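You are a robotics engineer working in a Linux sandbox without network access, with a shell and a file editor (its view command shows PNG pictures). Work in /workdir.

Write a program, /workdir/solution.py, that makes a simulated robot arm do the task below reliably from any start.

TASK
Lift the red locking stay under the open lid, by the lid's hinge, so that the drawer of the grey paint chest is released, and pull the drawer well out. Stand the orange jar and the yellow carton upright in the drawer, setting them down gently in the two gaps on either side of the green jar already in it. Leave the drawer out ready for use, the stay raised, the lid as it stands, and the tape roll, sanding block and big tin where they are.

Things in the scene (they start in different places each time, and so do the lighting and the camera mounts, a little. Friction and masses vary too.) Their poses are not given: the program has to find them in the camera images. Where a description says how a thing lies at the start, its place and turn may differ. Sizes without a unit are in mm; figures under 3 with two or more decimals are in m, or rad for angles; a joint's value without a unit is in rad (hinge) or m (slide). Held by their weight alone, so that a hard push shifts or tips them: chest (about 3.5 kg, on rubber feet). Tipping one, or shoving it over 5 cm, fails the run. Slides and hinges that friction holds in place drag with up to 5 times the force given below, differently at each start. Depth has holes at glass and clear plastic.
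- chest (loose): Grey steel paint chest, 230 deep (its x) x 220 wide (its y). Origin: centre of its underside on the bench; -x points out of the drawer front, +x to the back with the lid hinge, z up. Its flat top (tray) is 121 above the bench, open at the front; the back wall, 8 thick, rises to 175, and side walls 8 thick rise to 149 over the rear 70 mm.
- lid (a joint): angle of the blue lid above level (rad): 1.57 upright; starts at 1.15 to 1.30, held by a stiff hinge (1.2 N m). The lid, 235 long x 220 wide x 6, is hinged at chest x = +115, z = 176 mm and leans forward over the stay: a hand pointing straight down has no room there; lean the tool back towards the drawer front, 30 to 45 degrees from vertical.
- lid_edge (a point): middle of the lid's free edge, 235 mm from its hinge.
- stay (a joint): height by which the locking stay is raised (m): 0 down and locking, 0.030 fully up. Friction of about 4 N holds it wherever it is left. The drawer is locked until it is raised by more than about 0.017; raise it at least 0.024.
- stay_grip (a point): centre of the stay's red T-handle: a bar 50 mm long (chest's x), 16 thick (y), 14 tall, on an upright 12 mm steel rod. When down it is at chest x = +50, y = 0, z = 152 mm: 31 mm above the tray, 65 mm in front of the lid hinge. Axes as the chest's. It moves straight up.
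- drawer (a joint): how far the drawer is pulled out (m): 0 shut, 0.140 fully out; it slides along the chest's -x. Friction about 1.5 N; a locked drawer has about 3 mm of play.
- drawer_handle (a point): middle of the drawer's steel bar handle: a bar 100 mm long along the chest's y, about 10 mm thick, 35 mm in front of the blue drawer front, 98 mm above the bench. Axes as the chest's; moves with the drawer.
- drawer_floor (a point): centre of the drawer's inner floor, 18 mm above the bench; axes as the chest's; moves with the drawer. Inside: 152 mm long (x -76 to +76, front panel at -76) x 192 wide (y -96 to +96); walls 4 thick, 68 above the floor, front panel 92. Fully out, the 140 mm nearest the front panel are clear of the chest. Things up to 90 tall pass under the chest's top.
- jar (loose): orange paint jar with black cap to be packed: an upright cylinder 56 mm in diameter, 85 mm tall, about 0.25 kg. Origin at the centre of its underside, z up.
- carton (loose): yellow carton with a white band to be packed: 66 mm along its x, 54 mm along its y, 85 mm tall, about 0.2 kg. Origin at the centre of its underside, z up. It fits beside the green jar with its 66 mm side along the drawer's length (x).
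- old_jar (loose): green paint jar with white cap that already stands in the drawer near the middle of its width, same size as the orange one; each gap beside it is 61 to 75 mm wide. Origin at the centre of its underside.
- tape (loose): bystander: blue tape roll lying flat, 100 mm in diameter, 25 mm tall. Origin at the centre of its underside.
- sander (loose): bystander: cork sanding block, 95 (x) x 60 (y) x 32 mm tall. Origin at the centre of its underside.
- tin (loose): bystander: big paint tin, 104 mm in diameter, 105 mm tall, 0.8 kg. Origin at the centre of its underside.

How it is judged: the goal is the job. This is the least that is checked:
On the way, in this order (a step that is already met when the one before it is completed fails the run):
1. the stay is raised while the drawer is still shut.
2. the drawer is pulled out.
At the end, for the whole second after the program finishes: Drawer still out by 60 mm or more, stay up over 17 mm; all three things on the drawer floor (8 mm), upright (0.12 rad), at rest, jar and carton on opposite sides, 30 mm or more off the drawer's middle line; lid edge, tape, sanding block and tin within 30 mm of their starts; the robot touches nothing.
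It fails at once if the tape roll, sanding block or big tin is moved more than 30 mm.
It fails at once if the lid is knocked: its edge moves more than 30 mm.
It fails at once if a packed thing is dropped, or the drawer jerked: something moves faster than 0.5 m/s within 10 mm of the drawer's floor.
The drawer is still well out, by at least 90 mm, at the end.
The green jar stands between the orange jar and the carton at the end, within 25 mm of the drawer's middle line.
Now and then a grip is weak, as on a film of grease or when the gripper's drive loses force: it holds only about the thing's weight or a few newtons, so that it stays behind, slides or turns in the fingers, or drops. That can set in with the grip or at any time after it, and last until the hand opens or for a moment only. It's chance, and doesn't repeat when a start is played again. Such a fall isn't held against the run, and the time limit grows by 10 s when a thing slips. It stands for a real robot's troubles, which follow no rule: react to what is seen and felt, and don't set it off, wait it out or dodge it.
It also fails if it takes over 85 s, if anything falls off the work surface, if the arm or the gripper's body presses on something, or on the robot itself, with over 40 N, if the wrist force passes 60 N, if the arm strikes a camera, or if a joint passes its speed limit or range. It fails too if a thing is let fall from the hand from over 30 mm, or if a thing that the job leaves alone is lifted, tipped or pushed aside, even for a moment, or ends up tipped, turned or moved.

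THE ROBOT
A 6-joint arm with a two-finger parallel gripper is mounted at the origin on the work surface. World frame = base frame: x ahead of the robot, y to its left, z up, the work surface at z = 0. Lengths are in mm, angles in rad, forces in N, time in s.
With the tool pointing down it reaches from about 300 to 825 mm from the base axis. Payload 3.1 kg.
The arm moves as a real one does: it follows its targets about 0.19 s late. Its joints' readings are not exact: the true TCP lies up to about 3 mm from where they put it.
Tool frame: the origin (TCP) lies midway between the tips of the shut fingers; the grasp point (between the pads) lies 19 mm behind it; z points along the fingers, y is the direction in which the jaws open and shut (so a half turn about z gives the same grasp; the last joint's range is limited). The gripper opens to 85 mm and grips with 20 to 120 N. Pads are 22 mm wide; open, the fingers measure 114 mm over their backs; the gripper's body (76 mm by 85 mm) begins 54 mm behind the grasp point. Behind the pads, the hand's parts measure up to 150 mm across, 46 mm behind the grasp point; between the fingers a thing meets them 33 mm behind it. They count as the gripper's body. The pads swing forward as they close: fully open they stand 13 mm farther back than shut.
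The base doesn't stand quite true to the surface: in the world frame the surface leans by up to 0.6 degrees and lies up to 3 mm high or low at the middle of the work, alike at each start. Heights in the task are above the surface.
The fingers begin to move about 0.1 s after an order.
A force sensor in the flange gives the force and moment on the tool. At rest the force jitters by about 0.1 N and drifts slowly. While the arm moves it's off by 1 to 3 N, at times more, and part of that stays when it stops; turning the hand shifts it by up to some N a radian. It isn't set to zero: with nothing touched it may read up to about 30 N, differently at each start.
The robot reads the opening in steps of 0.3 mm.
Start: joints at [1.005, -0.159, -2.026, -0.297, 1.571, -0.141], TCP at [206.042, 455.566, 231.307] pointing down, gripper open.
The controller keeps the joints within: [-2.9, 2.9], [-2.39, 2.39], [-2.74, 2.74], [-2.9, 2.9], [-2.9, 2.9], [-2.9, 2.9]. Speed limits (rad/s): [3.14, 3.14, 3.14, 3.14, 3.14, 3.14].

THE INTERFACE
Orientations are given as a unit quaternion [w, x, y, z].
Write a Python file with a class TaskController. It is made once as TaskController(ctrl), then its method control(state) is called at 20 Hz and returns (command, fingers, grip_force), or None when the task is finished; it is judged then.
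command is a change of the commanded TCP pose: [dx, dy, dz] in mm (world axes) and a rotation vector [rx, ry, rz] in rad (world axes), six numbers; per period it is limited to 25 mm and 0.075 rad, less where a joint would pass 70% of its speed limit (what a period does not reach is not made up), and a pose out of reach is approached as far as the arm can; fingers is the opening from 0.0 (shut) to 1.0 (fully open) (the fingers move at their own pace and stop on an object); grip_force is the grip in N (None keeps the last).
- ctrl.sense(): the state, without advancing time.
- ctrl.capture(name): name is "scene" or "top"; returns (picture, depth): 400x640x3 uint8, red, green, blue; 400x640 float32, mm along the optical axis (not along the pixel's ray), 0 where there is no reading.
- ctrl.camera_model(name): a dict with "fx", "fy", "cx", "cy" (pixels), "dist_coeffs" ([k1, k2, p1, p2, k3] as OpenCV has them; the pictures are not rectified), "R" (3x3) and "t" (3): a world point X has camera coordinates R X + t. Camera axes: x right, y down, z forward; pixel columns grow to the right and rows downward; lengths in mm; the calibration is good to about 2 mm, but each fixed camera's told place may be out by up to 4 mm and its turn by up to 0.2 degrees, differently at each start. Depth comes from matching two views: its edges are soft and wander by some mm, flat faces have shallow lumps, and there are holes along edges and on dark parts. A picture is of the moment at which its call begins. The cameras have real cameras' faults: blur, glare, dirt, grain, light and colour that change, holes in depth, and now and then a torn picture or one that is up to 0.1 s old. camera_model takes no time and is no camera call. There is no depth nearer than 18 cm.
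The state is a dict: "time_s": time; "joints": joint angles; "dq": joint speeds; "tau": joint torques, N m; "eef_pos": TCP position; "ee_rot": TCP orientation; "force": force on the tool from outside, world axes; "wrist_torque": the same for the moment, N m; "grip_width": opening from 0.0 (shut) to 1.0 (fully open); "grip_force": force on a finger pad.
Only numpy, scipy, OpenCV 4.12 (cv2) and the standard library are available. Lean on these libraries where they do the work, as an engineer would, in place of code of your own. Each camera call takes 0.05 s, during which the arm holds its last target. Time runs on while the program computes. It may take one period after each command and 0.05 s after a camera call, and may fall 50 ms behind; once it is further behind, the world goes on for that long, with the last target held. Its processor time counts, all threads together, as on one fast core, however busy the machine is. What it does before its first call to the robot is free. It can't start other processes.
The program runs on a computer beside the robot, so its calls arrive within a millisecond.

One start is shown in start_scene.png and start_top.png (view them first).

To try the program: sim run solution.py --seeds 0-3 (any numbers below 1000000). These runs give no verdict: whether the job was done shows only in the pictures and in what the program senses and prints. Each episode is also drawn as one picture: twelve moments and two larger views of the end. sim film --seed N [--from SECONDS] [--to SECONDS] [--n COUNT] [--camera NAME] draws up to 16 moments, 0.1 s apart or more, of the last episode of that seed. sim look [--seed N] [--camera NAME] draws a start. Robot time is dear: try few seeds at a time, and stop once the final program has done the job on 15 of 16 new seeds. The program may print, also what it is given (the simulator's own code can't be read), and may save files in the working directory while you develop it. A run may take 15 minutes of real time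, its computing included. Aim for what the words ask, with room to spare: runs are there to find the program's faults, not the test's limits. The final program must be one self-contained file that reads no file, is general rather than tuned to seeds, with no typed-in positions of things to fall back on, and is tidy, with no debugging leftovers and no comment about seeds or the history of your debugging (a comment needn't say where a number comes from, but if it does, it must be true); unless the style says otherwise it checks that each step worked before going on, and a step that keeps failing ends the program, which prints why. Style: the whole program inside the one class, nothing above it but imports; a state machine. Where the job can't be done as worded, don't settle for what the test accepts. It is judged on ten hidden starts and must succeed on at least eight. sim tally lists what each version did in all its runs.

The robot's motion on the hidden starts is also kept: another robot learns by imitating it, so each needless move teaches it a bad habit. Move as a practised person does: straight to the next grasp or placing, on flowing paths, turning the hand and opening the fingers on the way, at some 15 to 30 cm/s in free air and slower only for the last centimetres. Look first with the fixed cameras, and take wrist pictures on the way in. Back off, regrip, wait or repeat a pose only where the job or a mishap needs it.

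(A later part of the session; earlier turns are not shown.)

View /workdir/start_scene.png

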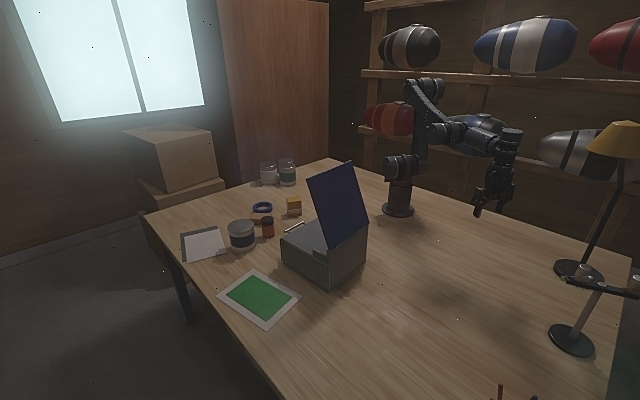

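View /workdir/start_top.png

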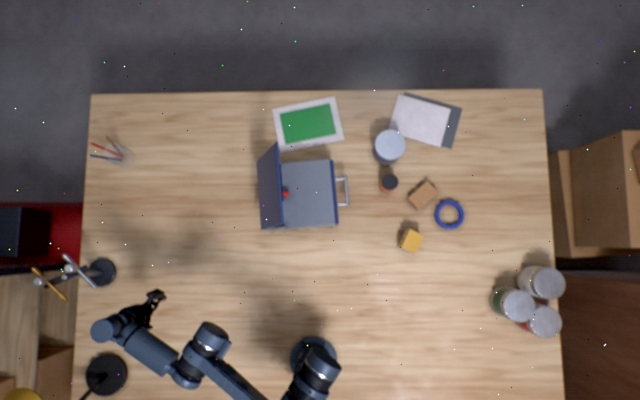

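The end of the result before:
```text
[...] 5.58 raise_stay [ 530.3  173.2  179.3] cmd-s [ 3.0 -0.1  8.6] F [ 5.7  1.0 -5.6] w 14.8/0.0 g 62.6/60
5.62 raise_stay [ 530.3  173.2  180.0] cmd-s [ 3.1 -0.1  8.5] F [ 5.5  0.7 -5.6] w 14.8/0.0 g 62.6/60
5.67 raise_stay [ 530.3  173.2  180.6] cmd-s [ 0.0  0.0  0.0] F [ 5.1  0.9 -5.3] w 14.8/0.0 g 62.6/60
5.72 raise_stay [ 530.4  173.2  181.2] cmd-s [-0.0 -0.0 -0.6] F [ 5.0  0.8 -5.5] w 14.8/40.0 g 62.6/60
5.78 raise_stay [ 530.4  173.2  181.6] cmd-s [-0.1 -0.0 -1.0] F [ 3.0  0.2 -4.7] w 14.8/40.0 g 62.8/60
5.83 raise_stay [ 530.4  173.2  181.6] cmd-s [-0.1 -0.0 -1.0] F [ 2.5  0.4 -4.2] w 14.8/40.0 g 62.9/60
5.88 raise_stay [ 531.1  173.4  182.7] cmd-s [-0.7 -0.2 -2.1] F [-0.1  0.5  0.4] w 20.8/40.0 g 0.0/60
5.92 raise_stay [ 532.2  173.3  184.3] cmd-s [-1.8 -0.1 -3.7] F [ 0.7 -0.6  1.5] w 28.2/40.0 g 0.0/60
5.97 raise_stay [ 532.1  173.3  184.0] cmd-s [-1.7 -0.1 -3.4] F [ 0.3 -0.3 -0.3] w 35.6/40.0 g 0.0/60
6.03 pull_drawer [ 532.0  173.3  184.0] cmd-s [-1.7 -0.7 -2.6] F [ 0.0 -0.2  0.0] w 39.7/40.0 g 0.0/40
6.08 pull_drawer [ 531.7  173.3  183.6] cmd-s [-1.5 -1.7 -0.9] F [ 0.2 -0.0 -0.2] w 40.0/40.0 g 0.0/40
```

```bash
cd /workdir && time sim run solution.py --seeds 104-107
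```

```text
seed 104: ran (30.26 s, 0.16 s of it while the program computed)
  peaks (forces smoothed over 0.04 s; joint_speed as a share of its limit): {'wrist_N': 17.53, 'joint_speed': 0.31}
  printed:
    Done: the jar and the carton stand in the drawer.
seed 105: ran (28.07 s, 0.12 s of it while the program computed)
  peaks (forces smoothed over 0.04 s; joint_speed as a share of its limit): {'wrist_N': 31.76, 'joint_speed': 0.38}
  printed:
    Done: the jar and the carton stand in the drawer.
seed 106: ran (29.22 s, 0.17 s of it while the program computed)
  peaks (forces smoothed over 0.04 s; joint_speed as a share of its limit): {'wrist_N': 16.96, 'joint_speed': 0.41}
  printed:
    Done: the jar and the carton stand in the drawer.
seed 107: ran (30.35 s, 0.15 s of it while the program computed)
  peaks (forces smoothed over 0.04 s; joint_speed as a share of its limit): {'wrist_N': 22.76, 'joint_speed': 0.35}
  printed:
    Done: the jar and the carton stand in the drawer.
seed 104 drawn, picture: /workdir/pics/film_87_104.png
seed 105 drawn, picture: /workdir/pics/film_87_105.png
seed 106 drawn, picture: /workdir/pics/film_87_106.png
seed 107 drawn, picture: /workdir/pics/film_87_107.png
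4 run

real	0m44.178s
user	0m0.033s
sys	0m0.000s
```

View /workdir/pics/film_87_105.png

```bash
cd /workdir && cat > ends.py <<'E'
import sys,glob,cv2,numpy as np
rows=[]
for s in sys.argv[1:]:
    f=sorted(glob.glob(f'pics/film_*_{s}.png'),key=lambda p:int(p.split('_')[1]))[-1]
    im=cv2.imread(f); e=im[675:].copy()
    first=cv2.resize(im[:225,:300],(600,450),interpolation=cv2.INTER_CUBIC)
    e=np.hstack([first,e]); cv2.putText(e,s,(500,30),0,1,(0,255,255),2); rows.append(e)
cv2.imwrite('t.png',np.vstack(rows))
E
python3 ends.py 104 105 106 107
```

View /workdir/t.png

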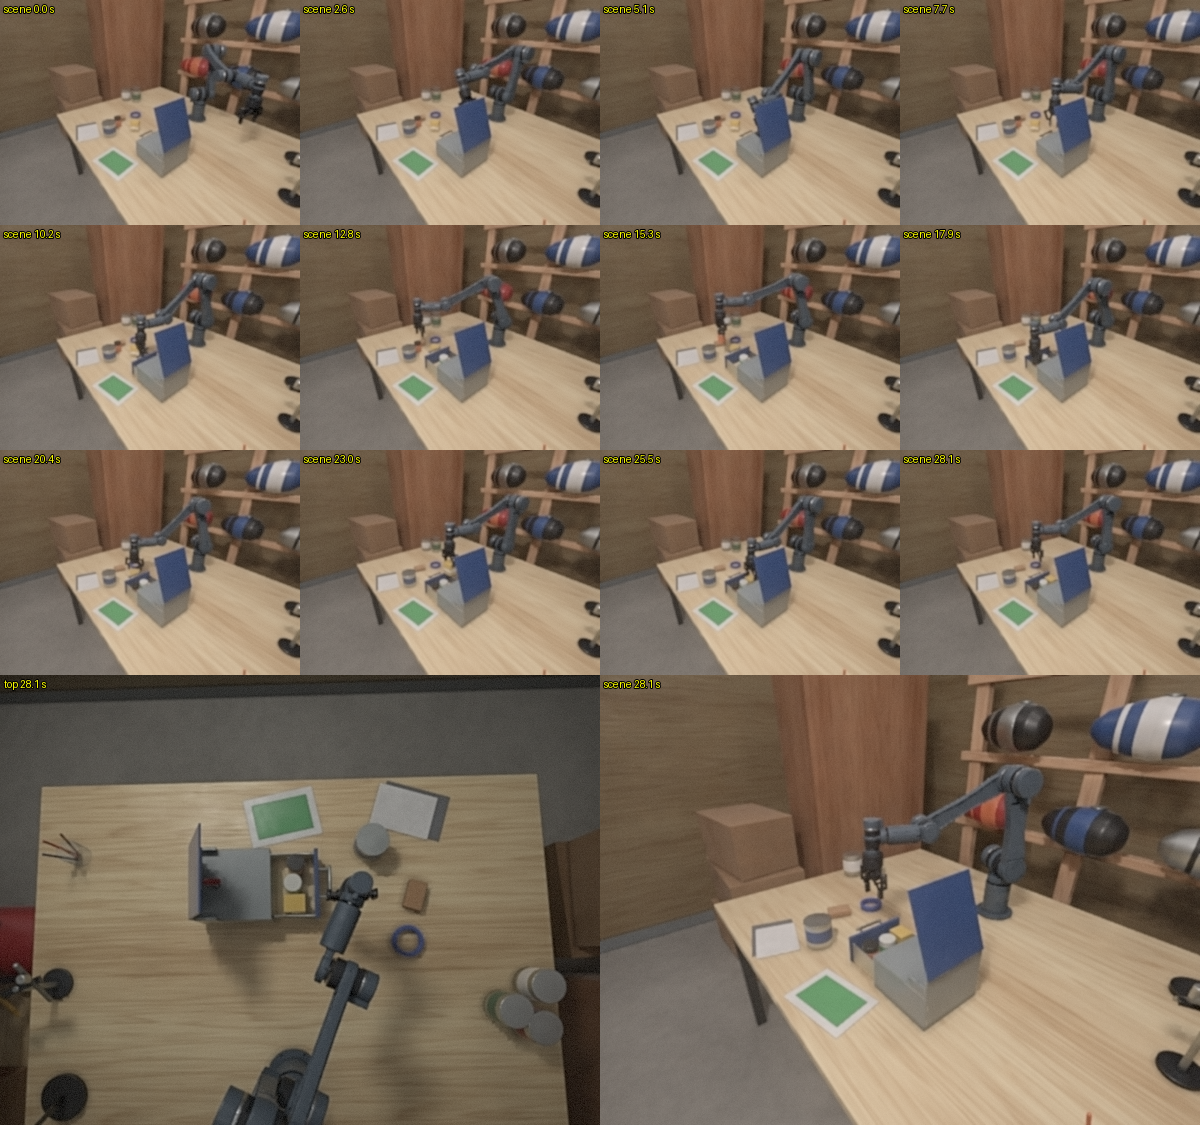

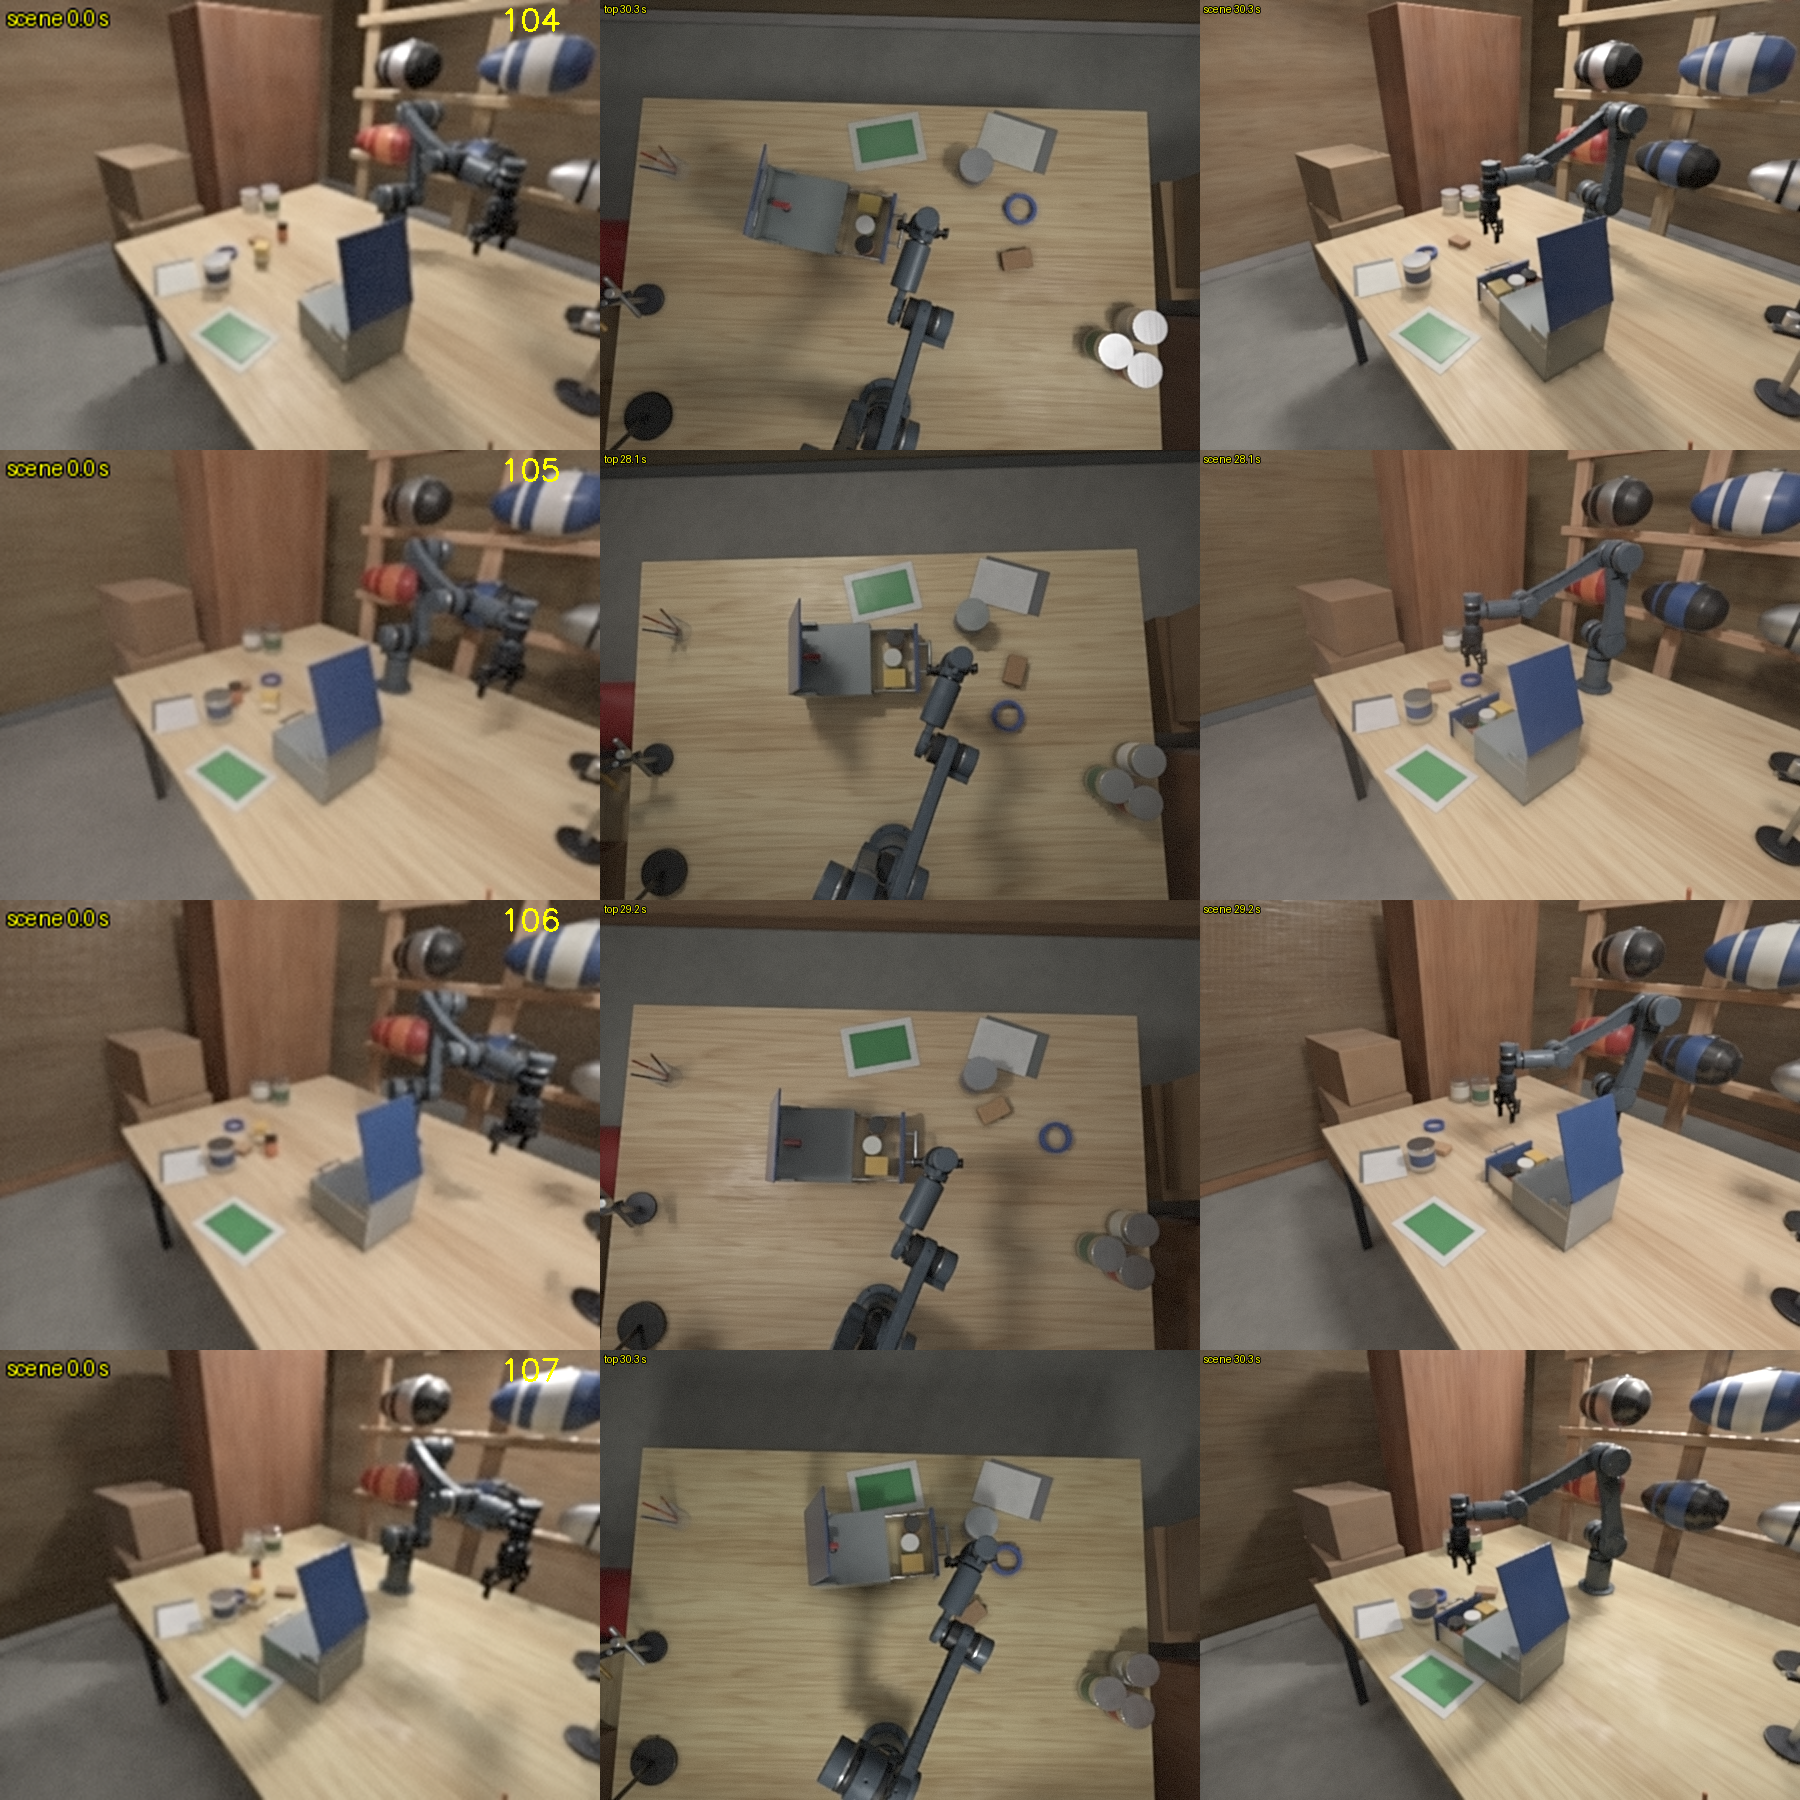

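```bash
cd /workdir && sim run solution.py --seeds 108-111 && python3 ends.py 108 109 110 111
```

View /workdir/t.png

```text
seed 108: ran (27.62 s, 0.17 s of it while the program computed)
  peaks (forces smoothed over 0.04 s; joint_speed as a share of its limit): {'wrist_N': 15.3, 'joint_speed': 0.42}
  printed:
    Done: the jar and the carton stand in the drawer.
seed 109: ran (28.62 s, 0.17 s of it while the program computed)
  peaks (forces smoothed over 0.04 s; joint_speed as a share of its limit): {'wrist_N': 15.95, 'joint_speed': 0.42}
  printed:
    Done: the jar and the carton stand in the drawer.
seed 110: ran (28.92 s, 0.17 s of it while the program computed)
  peaks (forces smoothed over 0.04 s; joint_speed as a share of its limit): {'wrist_N': 18.1, 'joint_speed': 0.42}
  printed:
    Done: the jar and the carton stand in the drawer.
seed 111: ran (30.87 s, 0.17 s of it while the program computed)
  peaks (forces smoothed over 0.04 s; joint_speed as a share of its limit): {'wrist_N': 16.92, 'joint_speed': 0.43}
  printed:
    Done: the jar and the carton stand in the drawer.
seed 108 drawn, picture: /workdir/pics/film_91_108.png
seed 109 drawn, picture: /workdir/pics/film_91_109.png
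seed 110 drawn, picture: /workdir/pics/film_91_110.png
seed 111 drawn, picture: /workdir/pics/film_91_111.png
4 run
```

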